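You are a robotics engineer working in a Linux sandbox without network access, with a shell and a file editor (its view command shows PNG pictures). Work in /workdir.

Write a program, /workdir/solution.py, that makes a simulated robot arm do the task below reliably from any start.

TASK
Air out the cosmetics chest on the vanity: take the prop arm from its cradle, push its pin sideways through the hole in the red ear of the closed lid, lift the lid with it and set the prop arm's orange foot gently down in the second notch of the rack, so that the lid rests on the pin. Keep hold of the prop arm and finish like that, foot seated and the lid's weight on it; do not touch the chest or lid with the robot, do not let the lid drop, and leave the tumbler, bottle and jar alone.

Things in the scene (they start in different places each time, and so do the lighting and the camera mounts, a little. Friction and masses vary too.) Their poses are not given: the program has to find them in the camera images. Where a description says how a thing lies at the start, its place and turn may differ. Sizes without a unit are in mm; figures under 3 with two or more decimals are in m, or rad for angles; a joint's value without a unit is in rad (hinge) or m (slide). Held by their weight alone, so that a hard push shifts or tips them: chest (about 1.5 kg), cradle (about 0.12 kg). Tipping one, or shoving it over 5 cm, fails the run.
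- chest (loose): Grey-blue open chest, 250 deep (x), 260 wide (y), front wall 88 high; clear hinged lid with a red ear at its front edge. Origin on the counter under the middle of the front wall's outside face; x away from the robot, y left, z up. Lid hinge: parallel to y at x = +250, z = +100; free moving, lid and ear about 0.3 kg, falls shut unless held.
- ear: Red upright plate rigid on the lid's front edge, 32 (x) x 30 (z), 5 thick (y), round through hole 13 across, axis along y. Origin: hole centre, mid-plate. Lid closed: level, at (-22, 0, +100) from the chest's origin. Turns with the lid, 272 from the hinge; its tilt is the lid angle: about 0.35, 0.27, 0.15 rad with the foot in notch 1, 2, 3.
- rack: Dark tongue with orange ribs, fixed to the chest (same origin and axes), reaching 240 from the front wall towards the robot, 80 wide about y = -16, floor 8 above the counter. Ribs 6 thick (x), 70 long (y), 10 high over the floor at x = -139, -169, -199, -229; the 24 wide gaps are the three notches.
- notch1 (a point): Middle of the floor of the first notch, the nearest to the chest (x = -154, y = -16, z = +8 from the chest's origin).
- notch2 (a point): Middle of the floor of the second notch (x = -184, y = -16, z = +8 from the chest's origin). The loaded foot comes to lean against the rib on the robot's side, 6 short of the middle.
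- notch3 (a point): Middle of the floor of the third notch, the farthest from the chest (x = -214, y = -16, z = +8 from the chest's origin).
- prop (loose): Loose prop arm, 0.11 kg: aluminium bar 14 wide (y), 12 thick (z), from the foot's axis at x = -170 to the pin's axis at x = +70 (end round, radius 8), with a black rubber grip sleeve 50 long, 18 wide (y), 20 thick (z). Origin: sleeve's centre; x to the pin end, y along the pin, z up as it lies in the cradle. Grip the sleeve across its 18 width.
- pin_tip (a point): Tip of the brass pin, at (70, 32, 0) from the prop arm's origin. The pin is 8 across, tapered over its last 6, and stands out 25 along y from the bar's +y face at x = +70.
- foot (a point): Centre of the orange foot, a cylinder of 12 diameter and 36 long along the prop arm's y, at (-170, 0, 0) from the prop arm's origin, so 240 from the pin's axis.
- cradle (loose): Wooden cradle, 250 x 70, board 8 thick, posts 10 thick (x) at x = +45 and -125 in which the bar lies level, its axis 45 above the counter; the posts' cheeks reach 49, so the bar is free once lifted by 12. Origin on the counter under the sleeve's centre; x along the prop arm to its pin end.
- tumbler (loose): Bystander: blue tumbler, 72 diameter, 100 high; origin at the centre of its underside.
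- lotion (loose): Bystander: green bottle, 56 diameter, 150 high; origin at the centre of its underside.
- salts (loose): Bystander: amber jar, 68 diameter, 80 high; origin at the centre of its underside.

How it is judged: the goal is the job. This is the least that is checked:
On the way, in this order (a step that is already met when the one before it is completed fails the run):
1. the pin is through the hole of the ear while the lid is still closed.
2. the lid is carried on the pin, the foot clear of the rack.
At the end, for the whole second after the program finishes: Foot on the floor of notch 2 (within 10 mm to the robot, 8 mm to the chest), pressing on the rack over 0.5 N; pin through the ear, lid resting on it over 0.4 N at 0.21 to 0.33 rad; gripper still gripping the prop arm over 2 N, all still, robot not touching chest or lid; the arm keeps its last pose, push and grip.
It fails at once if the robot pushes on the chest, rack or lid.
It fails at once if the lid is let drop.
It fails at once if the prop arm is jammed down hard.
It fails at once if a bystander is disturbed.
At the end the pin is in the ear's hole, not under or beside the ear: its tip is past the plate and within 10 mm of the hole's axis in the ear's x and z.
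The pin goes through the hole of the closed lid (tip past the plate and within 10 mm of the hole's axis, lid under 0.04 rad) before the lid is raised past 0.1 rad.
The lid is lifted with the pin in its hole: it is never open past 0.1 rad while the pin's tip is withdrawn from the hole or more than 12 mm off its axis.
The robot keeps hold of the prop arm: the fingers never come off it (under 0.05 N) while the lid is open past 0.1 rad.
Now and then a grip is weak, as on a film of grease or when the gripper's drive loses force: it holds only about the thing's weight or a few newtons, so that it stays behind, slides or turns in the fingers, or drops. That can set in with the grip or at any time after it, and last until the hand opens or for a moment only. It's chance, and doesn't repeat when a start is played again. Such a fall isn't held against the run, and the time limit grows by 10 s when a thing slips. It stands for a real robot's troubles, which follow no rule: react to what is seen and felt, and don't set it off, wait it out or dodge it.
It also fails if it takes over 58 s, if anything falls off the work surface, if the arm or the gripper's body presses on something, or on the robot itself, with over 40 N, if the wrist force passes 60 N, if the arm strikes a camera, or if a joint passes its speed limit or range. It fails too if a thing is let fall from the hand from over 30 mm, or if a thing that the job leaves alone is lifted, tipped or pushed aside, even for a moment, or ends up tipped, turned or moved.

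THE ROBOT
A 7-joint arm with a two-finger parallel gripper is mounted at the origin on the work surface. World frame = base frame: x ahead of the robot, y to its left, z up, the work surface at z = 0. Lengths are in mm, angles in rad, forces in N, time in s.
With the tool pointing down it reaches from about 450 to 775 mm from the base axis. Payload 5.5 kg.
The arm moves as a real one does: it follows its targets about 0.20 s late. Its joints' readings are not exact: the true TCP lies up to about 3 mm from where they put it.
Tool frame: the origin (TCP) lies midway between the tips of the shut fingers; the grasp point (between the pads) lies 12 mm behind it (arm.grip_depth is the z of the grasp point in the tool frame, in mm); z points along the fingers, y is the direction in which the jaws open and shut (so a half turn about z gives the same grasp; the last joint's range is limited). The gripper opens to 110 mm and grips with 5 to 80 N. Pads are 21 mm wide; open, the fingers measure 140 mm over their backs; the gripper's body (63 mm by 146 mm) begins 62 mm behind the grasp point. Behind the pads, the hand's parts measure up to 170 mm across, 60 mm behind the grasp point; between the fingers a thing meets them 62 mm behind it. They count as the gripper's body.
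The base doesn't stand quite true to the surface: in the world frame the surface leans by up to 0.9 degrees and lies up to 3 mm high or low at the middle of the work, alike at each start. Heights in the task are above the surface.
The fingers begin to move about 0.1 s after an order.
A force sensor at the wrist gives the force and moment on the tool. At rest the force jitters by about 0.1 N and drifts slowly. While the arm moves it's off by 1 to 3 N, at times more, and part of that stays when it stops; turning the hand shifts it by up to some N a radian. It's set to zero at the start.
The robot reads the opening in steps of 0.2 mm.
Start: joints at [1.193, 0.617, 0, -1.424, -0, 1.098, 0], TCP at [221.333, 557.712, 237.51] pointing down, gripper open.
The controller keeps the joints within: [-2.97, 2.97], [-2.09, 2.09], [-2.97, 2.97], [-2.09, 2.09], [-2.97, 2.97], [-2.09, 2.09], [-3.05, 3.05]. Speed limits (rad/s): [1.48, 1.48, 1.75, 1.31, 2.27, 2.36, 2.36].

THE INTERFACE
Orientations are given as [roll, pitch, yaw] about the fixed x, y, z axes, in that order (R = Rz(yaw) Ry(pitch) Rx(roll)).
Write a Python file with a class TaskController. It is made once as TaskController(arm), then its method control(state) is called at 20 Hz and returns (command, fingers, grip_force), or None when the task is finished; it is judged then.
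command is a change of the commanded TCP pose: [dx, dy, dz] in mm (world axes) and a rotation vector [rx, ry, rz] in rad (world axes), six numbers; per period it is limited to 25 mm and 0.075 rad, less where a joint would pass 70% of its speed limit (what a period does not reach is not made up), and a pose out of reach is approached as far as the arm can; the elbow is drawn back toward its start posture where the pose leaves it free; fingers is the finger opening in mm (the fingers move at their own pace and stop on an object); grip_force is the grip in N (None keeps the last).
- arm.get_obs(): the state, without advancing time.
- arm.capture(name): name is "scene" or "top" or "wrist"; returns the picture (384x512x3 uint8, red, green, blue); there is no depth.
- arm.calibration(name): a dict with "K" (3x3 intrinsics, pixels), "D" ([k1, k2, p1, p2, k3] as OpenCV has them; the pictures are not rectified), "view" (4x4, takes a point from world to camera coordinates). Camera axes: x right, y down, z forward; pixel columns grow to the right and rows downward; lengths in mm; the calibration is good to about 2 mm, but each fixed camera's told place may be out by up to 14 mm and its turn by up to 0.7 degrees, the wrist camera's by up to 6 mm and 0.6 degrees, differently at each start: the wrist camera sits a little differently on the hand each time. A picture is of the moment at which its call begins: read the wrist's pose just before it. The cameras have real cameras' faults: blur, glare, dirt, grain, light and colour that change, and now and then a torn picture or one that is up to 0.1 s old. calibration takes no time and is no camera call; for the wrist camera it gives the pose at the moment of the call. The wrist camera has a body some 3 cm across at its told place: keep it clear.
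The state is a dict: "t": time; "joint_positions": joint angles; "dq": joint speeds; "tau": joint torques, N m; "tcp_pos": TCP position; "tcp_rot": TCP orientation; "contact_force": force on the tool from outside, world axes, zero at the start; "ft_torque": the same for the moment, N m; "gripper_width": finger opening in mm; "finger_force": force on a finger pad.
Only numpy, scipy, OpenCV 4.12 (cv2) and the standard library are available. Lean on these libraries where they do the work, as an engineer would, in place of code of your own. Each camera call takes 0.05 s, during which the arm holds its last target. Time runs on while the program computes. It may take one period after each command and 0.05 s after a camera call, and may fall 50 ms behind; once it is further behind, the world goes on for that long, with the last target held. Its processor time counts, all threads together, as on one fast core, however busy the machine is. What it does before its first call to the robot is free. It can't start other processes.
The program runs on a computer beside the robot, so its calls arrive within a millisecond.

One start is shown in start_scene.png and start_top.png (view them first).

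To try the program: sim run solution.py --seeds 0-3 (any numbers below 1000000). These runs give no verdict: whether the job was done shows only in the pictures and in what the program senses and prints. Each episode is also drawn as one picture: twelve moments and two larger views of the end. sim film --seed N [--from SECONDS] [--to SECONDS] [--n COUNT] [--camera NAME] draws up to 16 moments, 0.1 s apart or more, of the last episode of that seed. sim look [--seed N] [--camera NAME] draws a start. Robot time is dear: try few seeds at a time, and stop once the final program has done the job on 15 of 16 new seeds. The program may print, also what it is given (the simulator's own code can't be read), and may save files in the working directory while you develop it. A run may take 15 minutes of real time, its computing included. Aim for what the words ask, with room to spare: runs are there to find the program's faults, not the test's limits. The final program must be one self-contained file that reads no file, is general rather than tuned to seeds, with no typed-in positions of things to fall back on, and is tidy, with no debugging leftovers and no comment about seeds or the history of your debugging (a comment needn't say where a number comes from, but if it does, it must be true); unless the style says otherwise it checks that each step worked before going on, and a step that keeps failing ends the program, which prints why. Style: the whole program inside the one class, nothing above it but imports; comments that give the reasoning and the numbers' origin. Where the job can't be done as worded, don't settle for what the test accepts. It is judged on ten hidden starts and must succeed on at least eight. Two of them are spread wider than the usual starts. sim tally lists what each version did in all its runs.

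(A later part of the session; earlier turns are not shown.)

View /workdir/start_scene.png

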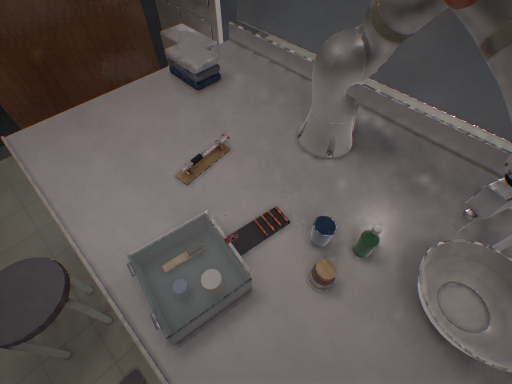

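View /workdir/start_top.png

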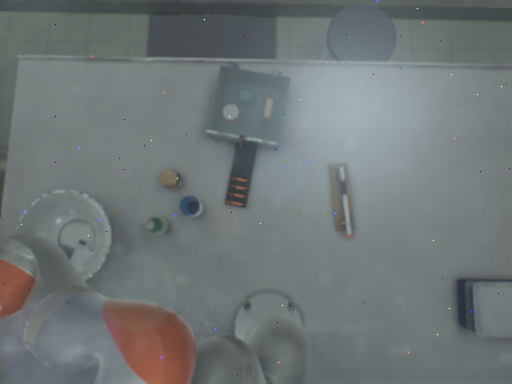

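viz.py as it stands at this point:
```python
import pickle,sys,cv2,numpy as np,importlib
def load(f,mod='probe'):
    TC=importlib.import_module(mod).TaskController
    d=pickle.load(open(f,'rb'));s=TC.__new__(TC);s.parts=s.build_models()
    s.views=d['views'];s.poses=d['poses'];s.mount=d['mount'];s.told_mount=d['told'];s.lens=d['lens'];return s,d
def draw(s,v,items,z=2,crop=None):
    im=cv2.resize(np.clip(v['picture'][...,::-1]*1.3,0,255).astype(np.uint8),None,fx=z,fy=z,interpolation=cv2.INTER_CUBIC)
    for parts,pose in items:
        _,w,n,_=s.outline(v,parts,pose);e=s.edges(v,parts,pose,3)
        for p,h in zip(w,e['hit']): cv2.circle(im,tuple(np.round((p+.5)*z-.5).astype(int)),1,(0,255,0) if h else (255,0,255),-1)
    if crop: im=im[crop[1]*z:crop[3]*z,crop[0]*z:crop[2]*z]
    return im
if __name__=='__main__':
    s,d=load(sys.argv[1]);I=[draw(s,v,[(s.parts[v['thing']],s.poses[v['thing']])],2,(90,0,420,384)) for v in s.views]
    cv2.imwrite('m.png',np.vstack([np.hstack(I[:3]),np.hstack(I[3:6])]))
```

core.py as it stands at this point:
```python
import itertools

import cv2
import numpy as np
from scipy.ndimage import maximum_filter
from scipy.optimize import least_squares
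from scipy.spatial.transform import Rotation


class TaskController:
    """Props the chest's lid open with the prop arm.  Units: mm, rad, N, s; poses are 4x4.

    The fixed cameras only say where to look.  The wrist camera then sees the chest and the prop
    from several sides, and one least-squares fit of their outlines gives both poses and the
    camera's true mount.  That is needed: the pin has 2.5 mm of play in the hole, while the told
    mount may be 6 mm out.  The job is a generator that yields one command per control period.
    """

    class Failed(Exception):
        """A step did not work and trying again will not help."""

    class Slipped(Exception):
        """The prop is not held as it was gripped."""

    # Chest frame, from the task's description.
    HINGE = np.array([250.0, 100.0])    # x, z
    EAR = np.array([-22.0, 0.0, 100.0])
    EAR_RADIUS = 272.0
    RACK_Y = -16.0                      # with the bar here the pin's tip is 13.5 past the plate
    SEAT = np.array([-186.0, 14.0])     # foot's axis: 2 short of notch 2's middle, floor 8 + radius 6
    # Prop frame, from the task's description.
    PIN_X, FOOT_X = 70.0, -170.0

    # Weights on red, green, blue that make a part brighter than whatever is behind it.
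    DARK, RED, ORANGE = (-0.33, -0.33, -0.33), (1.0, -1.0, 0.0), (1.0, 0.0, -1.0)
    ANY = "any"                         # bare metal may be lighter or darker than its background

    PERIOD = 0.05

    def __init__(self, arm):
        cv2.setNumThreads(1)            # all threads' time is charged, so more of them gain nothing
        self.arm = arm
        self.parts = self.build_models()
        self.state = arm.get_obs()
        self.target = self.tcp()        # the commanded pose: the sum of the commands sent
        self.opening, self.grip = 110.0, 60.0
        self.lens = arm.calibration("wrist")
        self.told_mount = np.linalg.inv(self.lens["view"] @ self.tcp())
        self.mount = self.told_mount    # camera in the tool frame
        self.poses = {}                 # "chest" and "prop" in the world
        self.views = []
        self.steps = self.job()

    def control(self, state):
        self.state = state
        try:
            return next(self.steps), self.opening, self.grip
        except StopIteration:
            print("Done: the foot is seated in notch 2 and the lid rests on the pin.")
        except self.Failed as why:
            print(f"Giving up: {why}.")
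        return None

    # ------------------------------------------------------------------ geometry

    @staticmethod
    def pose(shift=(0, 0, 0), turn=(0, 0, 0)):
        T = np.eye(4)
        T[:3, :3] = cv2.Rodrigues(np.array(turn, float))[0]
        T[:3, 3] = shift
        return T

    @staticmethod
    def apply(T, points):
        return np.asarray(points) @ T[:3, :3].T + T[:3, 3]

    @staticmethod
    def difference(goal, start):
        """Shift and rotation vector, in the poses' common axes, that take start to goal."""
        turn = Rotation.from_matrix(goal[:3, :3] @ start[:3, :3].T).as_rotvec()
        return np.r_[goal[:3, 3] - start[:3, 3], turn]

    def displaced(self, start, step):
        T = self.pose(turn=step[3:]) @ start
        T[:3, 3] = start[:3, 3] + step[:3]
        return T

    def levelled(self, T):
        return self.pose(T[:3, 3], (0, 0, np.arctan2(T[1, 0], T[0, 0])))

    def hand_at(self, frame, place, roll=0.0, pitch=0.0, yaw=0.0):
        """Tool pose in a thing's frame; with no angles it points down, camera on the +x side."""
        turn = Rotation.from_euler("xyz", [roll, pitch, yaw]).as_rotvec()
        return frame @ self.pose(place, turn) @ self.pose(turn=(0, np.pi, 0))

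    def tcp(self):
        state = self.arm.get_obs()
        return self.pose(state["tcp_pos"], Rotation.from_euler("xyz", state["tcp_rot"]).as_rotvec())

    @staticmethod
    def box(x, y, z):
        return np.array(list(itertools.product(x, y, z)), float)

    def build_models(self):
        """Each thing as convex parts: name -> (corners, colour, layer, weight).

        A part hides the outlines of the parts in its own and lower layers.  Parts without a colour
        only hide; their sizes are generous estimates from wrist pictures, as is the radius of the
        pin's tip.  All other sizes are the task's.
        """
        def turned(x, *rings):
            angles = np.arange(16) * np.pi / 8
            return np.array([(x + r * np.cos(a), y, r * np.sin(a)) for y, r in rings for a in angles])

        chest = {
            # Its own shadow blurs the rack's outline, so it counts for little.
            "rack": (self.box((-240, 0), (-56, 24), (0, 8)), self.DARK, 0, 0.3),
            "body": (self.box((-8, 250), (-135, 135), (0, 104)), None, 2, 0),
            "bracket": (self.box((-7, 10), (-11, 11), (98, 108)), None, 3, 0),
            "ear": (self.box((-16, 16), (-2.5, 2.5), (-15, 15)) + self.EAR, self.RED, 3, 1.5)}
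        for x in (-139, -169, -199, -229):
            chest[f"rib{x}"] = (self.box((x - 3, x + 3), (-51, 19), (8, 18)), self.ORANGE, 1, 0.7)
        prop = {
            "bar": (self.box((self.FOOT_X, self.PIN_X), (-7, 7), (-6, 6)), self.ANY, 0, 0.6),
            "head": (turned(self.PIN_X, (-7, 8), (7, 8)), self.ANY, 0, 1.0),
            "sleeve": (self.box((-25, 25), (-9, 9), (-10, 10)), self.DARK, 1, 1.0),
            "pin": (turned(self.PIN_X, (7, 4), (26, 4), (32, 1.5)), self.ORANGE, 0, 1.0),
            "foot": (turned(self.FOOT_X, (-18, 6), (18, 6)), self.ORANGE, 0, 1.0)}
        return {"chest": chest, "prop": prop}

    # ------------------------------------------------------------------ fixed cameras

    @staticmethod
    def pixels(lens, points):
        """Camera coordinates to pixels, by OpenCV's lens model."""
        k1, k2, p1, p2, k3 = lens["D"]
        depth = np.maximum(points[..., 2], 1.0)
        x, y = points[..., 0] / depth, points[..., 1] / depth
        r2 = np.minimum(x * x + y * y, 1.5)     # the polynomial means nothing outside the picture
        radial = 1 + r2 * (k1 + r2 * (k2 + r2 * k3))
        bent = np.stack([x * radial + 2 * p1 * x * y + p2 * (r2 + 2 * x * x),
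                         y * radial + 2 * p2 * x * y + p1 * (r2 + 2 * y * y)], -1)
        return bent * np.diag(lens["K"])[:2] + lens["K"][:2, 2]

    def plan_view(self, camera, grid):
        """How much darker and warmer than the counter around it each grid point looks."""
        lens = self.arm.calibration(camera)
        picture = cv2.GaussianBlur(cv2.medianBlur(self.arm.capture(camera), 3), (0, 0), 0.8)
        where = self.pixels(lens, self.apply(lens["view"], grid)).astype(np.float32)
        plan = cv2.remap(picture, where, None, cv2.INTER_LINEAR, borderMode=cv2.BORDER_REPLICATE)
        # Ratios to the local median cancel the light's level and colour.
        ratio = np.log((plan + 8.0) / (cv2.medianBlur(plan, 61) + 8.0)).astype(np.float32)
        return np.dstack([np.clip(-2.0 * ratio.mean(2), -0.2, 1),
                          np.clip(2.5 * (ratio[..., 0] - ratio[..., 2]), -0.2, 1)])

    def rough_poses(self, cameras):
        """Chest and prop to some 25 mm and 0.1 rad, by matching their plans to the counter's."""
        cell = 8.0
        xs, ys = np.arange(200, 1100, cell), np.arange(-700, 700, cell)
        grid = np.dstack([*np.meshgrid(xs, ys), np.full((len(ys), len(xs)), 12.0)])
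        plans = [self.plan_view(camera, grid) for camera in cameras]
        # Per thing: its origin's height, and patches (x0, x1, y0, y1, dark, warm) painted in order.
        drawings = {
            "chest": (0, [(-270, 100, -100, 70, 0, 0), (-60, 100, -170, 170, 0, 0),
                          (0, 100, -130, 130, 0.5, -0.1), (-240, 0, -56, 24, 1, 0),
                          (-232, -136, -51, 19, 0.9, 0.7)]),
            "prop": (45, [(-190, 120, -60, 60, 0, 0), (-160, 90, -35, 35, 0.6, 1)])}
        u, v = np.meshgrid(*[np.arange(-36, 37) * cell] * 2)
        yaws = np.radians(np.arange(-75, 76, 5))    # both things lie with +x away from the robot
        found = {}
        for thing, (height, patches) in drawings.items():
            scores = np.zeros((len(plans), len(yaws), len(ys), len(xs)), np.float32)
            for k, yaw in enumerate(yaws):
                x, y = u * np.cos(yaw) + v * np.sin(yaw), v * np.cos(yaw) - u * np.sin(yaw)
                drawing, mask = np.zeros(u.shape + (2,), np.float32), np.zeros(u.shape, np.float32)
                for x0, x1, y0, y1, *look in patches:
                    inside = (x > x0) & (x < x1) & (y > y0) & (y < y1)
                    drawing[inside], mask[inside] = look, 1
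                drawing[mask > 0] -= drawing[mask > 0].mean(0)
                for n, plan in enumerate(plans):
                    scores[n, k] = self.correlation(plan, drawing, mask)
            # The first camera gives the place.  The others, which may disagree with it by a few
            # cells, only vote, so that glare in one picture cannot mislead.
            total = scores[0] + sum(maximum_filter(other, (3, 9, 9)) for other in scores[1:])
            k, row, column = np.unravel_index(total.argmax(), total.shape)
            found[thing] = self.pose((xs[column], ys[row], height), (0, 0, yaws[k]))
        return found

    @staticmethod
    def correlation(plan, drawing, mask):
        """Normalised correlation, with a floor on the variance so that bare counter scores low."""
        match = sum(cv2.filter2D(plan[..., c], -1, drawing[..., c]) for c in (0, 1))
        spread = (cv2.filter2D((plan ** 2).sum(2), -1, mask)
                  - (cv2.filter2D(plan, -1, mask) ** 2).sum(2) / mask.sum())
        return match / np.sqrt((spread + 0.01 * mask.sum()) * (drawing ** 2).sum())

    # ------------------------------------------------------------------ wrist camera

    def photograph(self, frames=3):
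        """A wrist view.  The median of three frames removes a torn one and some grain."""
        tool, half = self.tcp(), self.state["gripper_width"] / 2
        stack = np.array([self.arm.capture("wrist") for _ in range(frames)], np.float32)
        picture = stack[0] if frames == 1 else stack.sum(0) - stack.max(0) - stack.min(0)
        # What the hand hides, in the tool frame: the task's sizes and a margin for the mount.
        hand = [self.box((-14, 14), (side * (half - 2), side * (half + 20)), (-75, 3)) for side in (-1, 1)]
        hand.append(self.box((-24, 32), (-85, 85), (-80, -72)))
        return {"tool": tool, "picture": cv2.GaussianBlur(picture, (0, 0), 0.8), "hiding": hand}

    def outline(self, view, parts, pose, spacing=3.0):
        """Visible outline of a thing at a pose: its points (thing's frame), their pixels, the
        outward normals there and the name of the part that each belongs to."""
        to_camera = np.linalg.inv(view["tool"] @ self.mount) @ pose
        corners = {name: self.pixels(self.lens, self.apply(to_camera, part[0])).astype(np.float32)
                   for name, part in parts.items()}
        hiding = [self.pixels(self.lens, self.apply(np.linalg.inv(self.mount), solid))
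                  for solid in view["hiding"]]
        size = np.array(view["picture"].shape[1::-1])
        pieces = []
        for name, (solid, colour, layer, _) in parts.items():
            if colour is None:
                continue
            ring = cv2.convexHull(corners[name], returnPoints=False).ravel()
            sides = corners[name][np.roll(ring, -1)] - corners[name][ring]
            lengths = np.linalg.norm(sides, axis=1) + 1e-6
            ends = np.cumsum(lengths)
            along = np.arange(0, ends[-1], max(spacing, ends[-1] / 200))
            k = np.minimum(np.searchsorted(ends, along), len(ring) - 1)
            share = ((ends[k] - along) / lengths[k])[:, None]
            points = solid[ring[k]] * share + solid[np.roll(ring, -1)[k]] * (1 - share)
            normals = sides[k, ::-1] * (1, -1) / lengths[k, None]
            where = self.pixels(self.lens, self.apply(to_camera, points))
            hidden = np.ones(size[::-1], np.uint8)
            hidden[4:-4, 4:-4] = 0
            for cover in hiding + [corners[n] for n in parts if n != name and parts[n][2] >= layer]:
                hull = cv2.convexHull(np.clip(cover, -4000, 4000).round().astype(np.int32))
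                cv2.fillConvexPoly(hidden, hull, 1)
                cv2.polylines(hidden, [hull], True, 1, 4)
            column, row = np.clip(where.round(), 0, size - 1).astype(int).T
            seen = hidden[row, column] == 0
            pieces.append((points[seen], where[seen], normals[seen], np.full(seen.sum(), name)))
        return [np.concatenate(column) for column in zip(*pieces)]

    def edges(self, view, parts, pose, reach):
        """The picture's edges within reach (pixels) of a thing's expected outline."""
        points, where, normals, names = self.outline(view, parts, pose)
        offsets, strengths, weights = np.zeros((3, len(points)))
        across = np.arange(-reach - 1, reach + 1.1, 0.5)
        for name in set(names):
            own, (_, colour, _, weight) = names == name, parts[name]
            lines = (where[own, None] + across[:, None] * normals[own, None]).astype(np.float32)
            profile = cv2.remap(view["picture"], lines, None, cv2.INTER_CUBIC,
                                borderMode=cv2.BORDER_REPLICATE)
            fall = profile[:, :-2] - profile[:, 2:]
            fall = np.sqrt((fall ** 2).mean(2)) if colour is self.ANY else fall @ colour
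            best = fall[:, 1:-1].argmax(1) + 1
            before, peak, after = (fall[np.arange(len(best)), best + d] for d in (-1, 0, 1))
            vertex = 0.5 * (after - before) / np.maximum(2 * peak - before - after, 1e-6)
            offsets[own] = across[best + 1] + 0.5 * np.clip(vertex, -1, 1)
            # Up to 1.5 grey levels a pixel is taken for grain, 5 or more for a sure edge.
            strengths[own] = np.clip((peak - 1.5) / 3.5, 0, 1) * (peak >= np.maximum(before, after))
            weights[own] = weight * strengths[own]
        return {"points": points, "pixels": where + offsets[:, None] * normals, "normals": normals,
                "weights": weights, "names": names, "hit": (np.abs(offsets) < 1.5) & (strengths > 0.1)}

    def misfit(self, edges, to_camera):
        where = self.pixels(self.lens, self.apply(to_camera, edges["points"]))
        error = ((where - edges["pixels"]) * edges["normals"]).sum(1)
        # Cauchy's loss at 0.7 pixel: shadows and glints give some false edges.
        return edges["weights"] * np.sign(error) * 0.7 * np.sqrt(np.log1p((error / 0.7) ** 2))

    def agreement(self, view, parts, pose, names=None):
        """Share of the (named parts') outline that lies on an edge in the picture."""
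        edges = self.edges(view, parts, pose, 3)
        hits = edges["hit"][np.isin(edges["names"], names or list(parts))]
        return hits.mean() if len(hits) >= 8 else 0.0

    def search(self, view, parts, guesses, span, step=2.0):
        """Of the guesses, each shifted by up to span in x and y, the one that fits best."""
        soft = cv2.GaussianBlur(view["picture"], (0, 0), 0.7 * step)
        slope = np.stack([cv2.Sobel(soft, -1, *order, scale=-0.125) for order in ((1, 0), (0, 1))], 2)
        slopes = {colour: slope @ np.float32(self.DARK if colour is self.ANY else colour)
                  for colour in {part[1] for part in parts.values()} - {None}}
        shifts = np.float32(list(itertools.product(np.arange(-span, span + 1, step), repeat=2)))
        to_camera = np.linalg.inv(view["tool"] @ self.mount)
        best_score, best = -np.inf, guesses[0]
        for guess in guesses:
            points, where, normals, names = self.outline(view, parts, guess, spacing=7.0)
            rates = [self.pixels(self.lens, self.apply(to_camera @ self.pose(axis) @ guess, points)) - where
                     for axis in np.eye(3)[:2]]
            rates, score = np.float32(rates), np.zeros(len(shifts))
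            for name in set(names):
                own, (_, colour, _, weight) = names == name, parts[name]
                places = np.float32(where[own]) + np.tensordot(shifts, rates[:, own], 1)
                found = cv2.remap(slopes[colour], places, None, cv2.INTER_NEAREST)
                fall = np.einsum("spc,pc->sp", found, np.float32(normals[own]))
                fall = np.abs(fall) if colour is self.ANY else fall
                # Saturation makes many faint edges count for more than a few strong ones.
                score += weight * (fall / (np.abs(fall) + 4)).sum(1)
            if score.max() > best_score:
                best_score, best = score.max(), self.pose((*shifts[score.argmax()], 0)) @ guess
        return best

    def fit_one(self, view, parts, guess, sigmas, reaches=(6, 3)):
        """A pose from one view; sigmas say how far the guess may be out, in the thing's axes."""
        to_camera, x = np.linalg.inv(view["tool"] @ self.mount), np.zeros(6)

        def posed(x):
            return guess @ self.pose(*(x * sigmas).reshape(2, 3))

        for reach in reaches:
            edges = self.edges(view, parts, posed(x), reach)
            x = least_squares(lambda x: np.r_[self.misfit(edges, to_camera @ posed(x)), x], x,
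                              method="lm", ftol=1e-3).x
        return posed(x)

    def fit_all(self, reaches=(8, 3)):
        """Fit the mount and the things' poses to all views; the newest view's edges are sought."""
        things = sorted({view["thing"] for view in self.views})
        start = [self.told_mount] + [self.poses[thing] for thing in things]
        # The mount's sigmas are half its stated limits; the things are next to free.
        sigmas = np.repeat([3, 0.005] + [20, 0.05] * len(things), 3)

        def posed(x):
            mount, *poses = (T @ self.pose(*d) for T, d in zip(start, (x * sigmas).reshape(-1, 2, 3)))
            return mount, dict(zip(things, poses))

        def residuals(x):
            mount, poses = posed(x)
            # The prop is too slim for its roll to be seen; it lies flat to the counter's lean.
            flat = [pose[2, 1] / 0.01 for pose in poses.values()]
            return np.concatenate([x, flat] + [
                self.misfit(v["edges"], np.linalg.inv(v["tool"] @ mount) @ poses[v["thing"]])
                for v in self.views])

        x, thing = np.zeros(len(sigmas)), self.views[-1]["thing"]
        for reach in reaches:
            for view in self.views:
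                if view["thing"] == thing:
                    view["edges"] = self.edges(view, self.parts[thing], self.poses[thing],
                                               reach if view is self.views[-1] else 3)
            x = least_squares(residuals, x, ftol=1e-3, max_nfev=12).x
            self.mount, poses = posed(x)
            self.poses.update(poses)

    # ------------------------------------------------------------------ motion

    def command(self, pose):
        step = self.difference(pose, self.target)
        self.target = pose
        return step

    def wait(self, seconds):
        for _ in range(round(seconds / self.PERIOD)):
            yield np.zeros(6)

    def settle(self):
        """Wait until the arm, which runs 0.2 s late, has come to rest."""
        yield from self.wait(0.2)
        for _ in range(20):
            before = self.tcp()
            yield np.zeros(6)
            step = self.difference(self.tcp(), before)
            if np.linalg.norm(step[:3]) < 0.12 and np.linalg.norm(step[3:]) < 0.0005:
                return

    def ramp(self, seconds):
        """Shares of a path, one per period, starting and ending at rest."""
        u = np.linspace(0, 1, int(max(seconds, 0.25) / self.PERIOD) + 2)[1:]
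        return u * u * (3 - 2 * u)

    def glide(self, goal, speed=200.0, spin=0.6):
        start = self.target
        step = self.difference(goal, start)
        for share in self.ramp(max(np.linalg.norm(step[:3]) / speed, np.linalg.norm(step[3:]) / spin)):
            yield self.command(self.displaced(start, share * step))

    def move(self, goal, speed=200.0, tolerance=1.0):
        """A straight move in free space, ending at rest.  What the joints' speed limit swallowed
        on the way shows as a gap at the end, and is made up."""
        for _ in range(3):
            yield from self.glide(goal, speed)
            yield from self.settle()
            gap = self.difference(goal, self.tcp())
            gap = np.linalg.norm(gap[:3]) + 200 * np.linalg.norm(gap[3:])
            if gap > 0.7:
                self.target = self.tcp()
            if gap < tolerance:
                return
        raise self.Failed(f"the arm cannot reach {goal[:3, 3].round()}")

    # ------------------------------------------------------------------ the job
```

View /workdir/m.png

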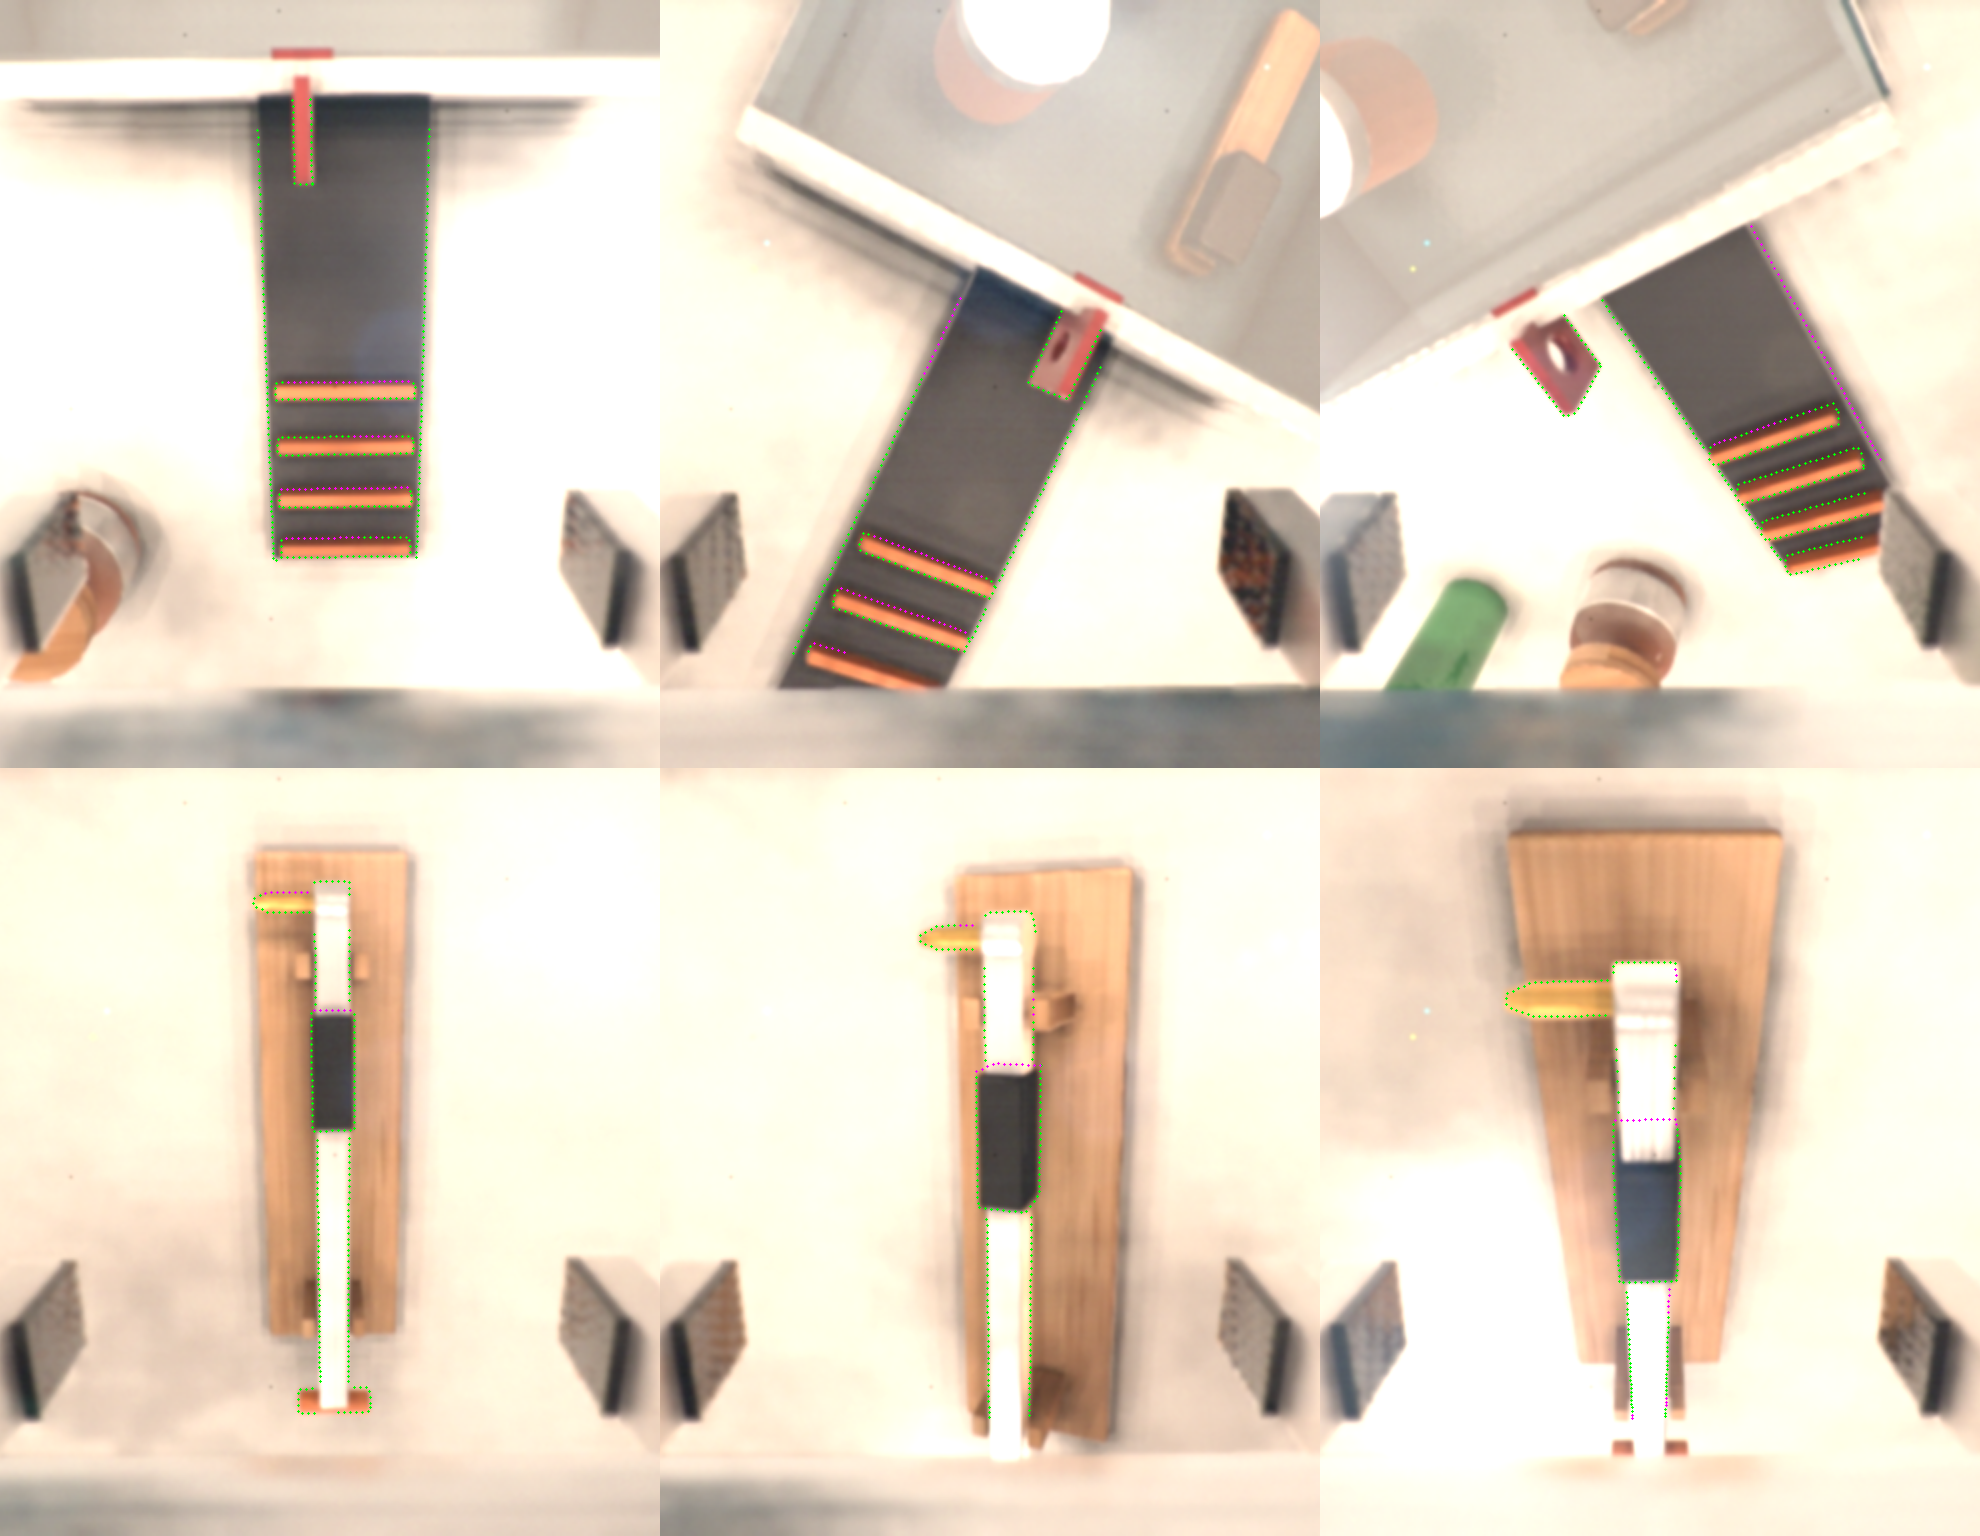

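```bash
cd /workdir; python3 - <<'E'
s=open('core.py').read()
a=s.index('        for x in (-139');b=s.index('        return {"chest": chest')
s=s[:a]+'''        for x in (-139, -169, -199, -229):      # the ribs' tops only: their sides are in shade
            chest[f"rib{x}"] = (self.box((x - 3, x + 3), (-51, 19), (18,)), self.ORANGE, 1, 0.7)
        prop = {    # layered for a camera on the pin's side of the sleeve
            "foot": (turned(self.FOOT_X, (-18, 6), (18, 6)), self.ORANGE, 0, 1.0),
            "shank": (self.box((self.FOOT_X, -25), (-7, 7), (-6, 6)), self.ANY, 0, 0.5),
            "sleeve": (self.box((-25, 25), (-9, 9), (-10, 10)), self.DARK, 1, 1.0),
            "neck": (self.box((25, self.PIN_X), (-7, 7), (-6, 6)), self.ANY, 2, 1.0),
            "head": (turned(self.PIN_X, (-7, 8), (7, 8)), self.ANY, 2, 1.0),
            "pin": (turned(self.PIN_X, (7, 4), (26, 4), (32, 1.5)), self.ORANGE, 2, 1.0)}
'''+s[b:]
open('core.py','w').write(s)
E
cat core.py job0.py > probe.py; cat > t1.py <<'E'
from viz import *
import glob
np.set_printoptions(precision=3,suppress=True,linewidth=200)
O=[]
for f in sorted(glob.glob('d/v_*')):
    s,d=load(f);V=s.views;s.views=[];s.mount=s.told_mount
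    for v in V:
        s.views.append(v);s.fit_all()
        print(v['thing'],s.difference(s.poses[v['thing']],np.eye(4)),s.difference(s.mount,s.told_mount),round(s.agreement(v,s.parts[v['thing']],s.poses[v['thing']]),2))
    print(' prop in chest',(np.linalg.inv(s.poses['chest'])@s.poses['prop'])[:3,3],[round(np.std(s.misfit(v['edges'],np.linalg.inv(v['tool']@s.mount)@s.poses[v['thing']])),2) for v in V])
    v=dict(V[3]);v['hiding']=[]
    P={k:(s.box((-10.5,10.5),(k*55.2,k*58),(-25,0)),s.ANY,0,1) for k in(-1,1)}
    O.append(draw(s,v,[(P,v['tool'])],4,(60,220,450,345)))
cv2.imwrite('m.png',np.vstack(O))
E
python3 t1.py
```

View /workdir/m.png

```text
chest [679.131  -4.683   0.195  -0.004  -0.013  -0.147] [-0.068  0.025  0.054 -0.001  0.    -0.   ] 0.99
chest [680.353  -1.935   1.619   0.002  -0.012  -0.141] [-1.671  1.187 -1.427 -0.004  0.002 -0.002] 0.72
chest [681.196  -4.119  -0.475   0.002  -0.003  -0.141] [-3.548 -0.788 -2.329 -0.004  0.002 -0.004] 0.86
prop [ 587.812 -214.467   31.999   -0.002    0.053    0.154] [-3.456 -0.7   -2.453 -0.004  0.002 -0.004] 0.93
prop [ 589.744 -214.457   39.714    0.016   -0.012    0.152] [-3.449 -0.532 -3.06  -0.003  0.003 -0.005] 0.97
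prop [ 591.929 -213.325   41.127    0.016   -0.       0.156] [-3.397  2.018 -2.046  0.002 -0.004 -0.007] 0.96
 prop in chest [ -60.843 -220.275   42.807] [np.float64(0.29), np.float64(0.3), np.float64(0.23), np.float64(0.32), np.float64(0.38), np.float64(0.32)]
chest [690.659 119.193  -1.77    0.002   0.001  -0.167] [-0.078 -0.021  0.007  0.001 -0.     0.   ] 0.97
chest [692.295 119.83    4.723   0.006  -0.014  -0.165] [-0.475  0.63  -0.351  0.001  0.002 -0.001] 0.72
chest [693.703 118.022  -1.439   0.006  -0.002  -0.175] [-3.006 -0.181  1.2    0.002  0.001  0.009] 0.84
prop [ 556.39  -212.101   39.862   -0.       0.012    0.344] [-3.047 -0.101  1.234  0.002  0.001  0.009] 0.96
prop [ 556.554 -211.674   39.296    0.015    0.011    0.346] [-2.293  0.397  1.155  0.003 -0.003  0.009] 0.95
prop [ 557.091 -211.615   40.857    0.017    0.006    0.346] [-2.637  3.33   0.351  0.013 -0.004  0.007] 0.94
 prop in chest [ -78.643 -348.239   41.038] [np.float64(0.23), np.float64(0.38), np.float64(0.26), np.float64(0.32), np.float64(0.43), np.float64(0.38)]
chest [689.347 161.863   3.676   0.007  -0.013   0.171] [-0.013 -0.146  0.1    0.002  0.     0.   ] 0.95
chest [689.704 158.903   2.444   0.008  -0.014   0.174] [ 0.037 -3.154  1.403  0.002  0.    -0.001] 0.72
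chest [692.069 157.086  -2.933   0.004  -0.001   0.169] [-3.226 -4.489  1.585  0.003 -0.     0.002] 0.84
prop [ 553.538 -238.549   32.796   -0.014    0.034    0.298] [-3.129 -4.718  1.582  0.002 -0.     0.002] 0.92
prop [ 553.142 -239.768   40.      -0.001   -0.003    0.3  ] [-1.407 -6.135 -1.94   0.002 -0.001  0.003] 0.87
prop [ 554.096 -239.395   41.089   -0.005    0.006    0.302] [-1.766 -4.324 -1.959  0.008 -0.002  0.002] 0.76
 prop in chest [-201.817 -366.128   41.684] [np.float64(0.19), np.float64(0.3), np.float64(0.24), np.float64(0.45), np.float64(0.48), np.float64(0.51)]
```

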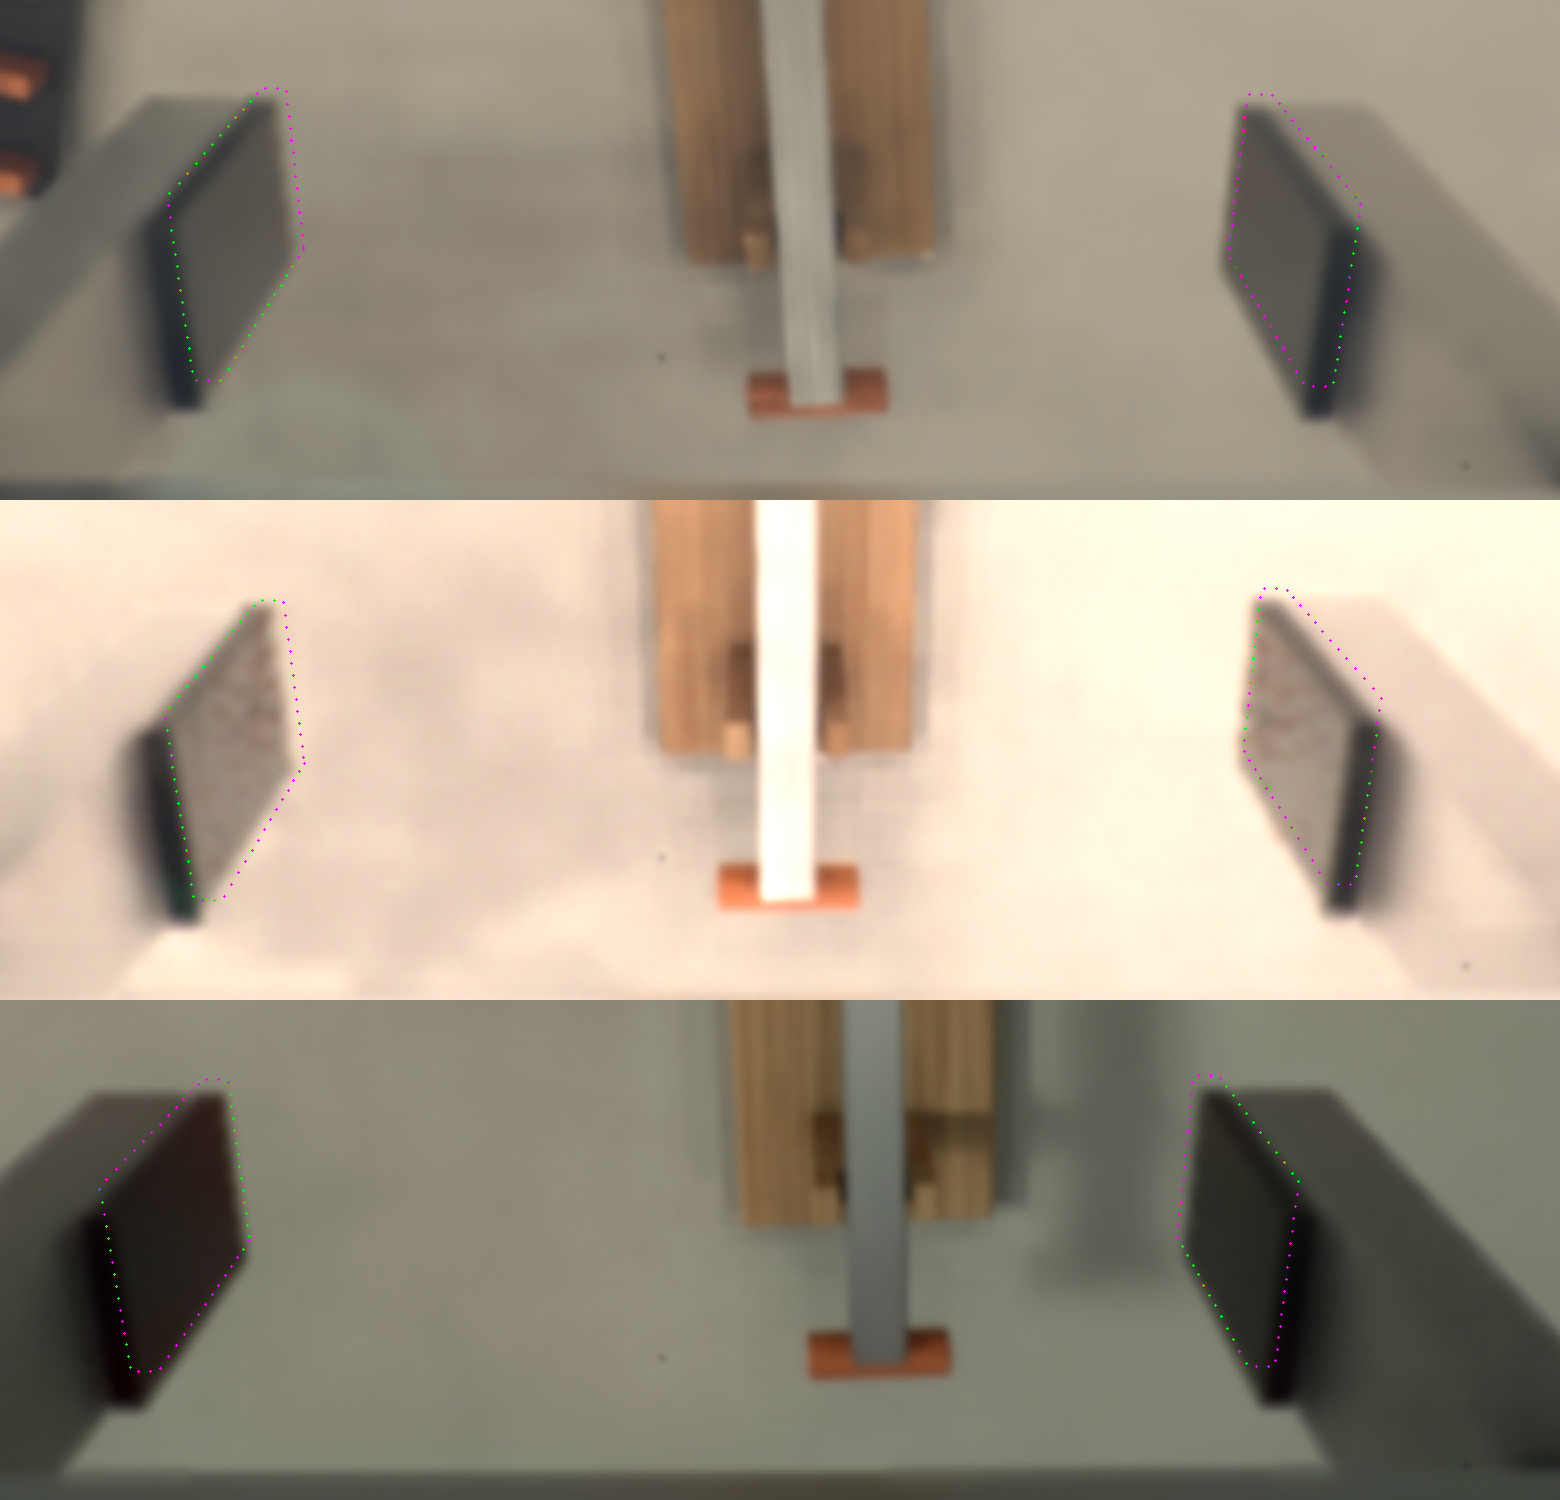

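```bash
cd /workdir; cat > t2.py <<'E'
from viz import *
import glob,copy
from scipy.optimize import least_squares
np.set_printoptions(precision=2,suppress=True,linewidth=200)
for sv,sk in ((1e-3,1),(1,1e-4),(1,1)):
  print('=====',sv,sk)
  for f in sorted(glob.glob('d/v_*')):
    s,d=load(f);V=s.views;s.views=[];s.mount=s.told_mount
    for v in V: s.views.append(v);s.fit_all()
    T0=[v['tool'] for v in V];P0=dict(s.poses);L0=copy.deepcopy(s.lens)
    sig=np.r_[np.repeat([3,.005,20,.05,20,.05],3),[sv]*18,np.array([5,5,5,5,.03])*sk]
    def setx(x):
        y=x*sig;s.mount=s.told_mount@s.pose(y[:3],y[3:6]);s.poses={'chest':P0['chest']@s.pose(y[6:9],y[9:12]),'prop':P0['prop']@s.pose(y[12:15],y[15:18])}
        for i,v in enumerate(V): v['tool']=s.pose(y[18+3*i:21+3*i])@T0[i]
        s.lens=dict(K=L0['K']+[[y[36],0,y[38]],[0,y[37],y[39]],[0,0,0]],D=L0['D']+[y[40],0,0,0,0])
    def res(x):
        setx(x);return np.concatenate([x]+[s.misfit(v['edges'],np.linalg.inv(v['tool']@s.mount)@s.poses[v['thing']])*2 for v in V])
    x=np.zeros(41)
    for it in range(3):
        setx(x)
        for v in V: v['edges']=s.edges(v,s.parts[v['thing']],s.poses[v['thing']],3)
        r=least_squares(res,x);x=r.x
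    setx(x);y=x*sig
    print(f,round(r.cost),'mount',s.difference(s.mount,s.told_mount)*[1,1,1,1e3,1e3,1e3],'K',y[36:]*[1,1,1,1,100]);print('  ',[s.difference(p,np.eye(4))[2:5]*[1,1e3,1e3] for p in s.poses.values()],y[18:36].reshape(6,3).round(1).tolist())
E
python3 t2.py
```

```text
===== 0.001 1
d/v_680_12.pkl 311 mount [-2.63  2.34  1.74 -6.95 -1.97 -6.83] K [-5.62 -5.37 -3.72 -0.07  2.53]
   [array([-1.8 , -4.43, -3.37]), array([40.89, 34.91,  4.22])] [[0.0, -0.0, -0.0], [-0.0, 0.0, 0.0], [-0.0, 0.0, 0.0], [0.0, 0.0, -0.0], [0.0, -0.0, 0.0], [-0.0, 0.0, -0.0]]
d/v_680_124.pkl 240 mount [-0.53  0.93  5.78 -9.18 -3.12 16.48] K [ -9.17 -10.    -7.28  -2.83  -0.29]
   [array([ 1.06, -0.29,  6.94]), array([40.26, 40.05, -2.8 ])] [[-0.0, -0.0, 0.0], [0.0, 0.0, -0.0], [0.0, 0.0, 0.0], [0.0, -0.0, 0.0], [0.0, -0.0, 0.0], [-0.0, 0.0, -0.0]]
d/v_680_180.pkl 246 mount [ -1.99  -2.27   3.33   3.63 -10.56  -1.08] K [ 1.06  1.57  2.17 -0.85 -0.06]
   [array([-10.85,  18.96,   4.42]), array([ 37.6 , -14.43, -18.  ])] [[-0.0, -0.0, 0.0], [0.0, 0.0, -0.0], [0.0, -0.0, -0.0], [-0.0, 0.0, 0.0], [0.0, -0.0, 0.0], [0.0, -0.0, -0.0]]
===== 1 0.0001
d/v_680_12.pkl 238 mount [ -5.29   2.27  -1.02   0.47   1.73 -11.78] K [-0.  0. -0.  0. -0.]
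   [array([-1.53, -1.46, -4.51]), array([38.57, 27.03, -9.91])] [[0.1, -0.4, -0.1], [0.3, -0.5, 0.2], [-0.4, 1.0, -0.2], [0.6, 0.4, 0.6], [-0.8, -1.2, 2.2], [0.2, 0.8, -2.8]]
d/v_680_124.pkl 261 mount [-3.33  3.48  1.48  6.29  4.25 -5.82] K [-0.  0. -0.  0.  0.]
   [array([-1.03,  2.33, -1.49]), array([ 38.93,  33.43, -10.09])] [[0.1, -0.4, -0.1], [0.2, 0.5, -0.8], [-0.3, -0.1, 0.9], [0.8, -0.1, 0.1], [0.5, -0.4, 0.5], [-1.3, 0.5, -0.6]]
d/v_680_180.pkl 195 mount [-2.82 -0.97  5.48 -0.84 -0.61 -1.29] K [0. 0. 0. 0. 0.]
   [array([-5.68, 14.38, -3.93]), array([ 38.35, -49.04, -71.12])] [[0.1, -0.3, -0.4], [0.8, 0.1, 0.1], [-0.9, 0.1, 0.3], [-1.0, 1.4, -1.0], [1.2, 0.1, 2.2], [-0.2, -1.5, -1.1]]
===== 1 1
d/v_680_12.pkl 274 mount [ -2.47   2.91   2.41  -7.85   0.57 -12.05] K [-6.28 -4.39 -4.5   0.28  2.23]
   [array([-0.92, -5.22, -7.13]), array([40.14, 35.31,  0.37])] [[0.3, -0.5, 0.2], [-0.1, -0.1, 0.3], [-0.2, 0.6, -0.4], [0.2, 0.3, -1.2], [0.3, -0.5, 2.0], [-0.5, 0.2, -0.8]]
d/v_680_124.pkl 217 mount [-1.97  5.04  4.25 -6.28 -2.71 -6.18] K [-6.7  -5.74 -7.06 -1.53 -1.05]
   [array([ 0.61, -5.11, -1.24]), array([38.13, 32.42, -5.78])] [[-0.1, -0.6, -0.2], [0.2, -0.0, -1.0], [-0.1, 0.7, 1.2], [0.3, 0.3, 1.2], [1.1, -0.4, 0.8], [-1.3, 0.1, -2.0]]
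d/v_680_180.pkl 202 mount [-1.93 -0.01  0.41 -0.7   1.63 -0.5 ] K [-0.52  4.9  -2.22 -0.22  1.88]
   [array([ -2.67,  10.84, -11.01]), array([  40.68, -132.03,  -36.02])] [[0.3, -0.0, -0.1], [0.2, 0.4, 0.3], [-0.5, -0.3, -0.2], [-1.3, 2.3, -1.8], [0.5, 0.1, 1.5], [0.8, -2.4, 0.2]]
```

```bash
cd /workdir; cat > t3.py <<'E'
from viz import *
import glob
R=[]
for f in sorted(glob.glob('d/v_*')):
    s,d=load(f);V=s.views;s.views=[];s.mount=s.told_mount
    for v in V: s.views.append(v);s.fit_all()
    for v in V: v['picture']*=110/v['picture'].mean()
    R.append(np.hstack([draw(s,V[i],[(s.parts[V[i]['thing']],s.poses[V[i]['thing']])],3,(x,y,x+w,y+210)) for i,x,y,w in((1,140,140,190),(2,170,130,200),(4,205,60,110),(5,170,80,140))]))
cv2.imwrite('m.png',np.vstack(R))
E
python3 t3.py
```

View /workdir/m.png

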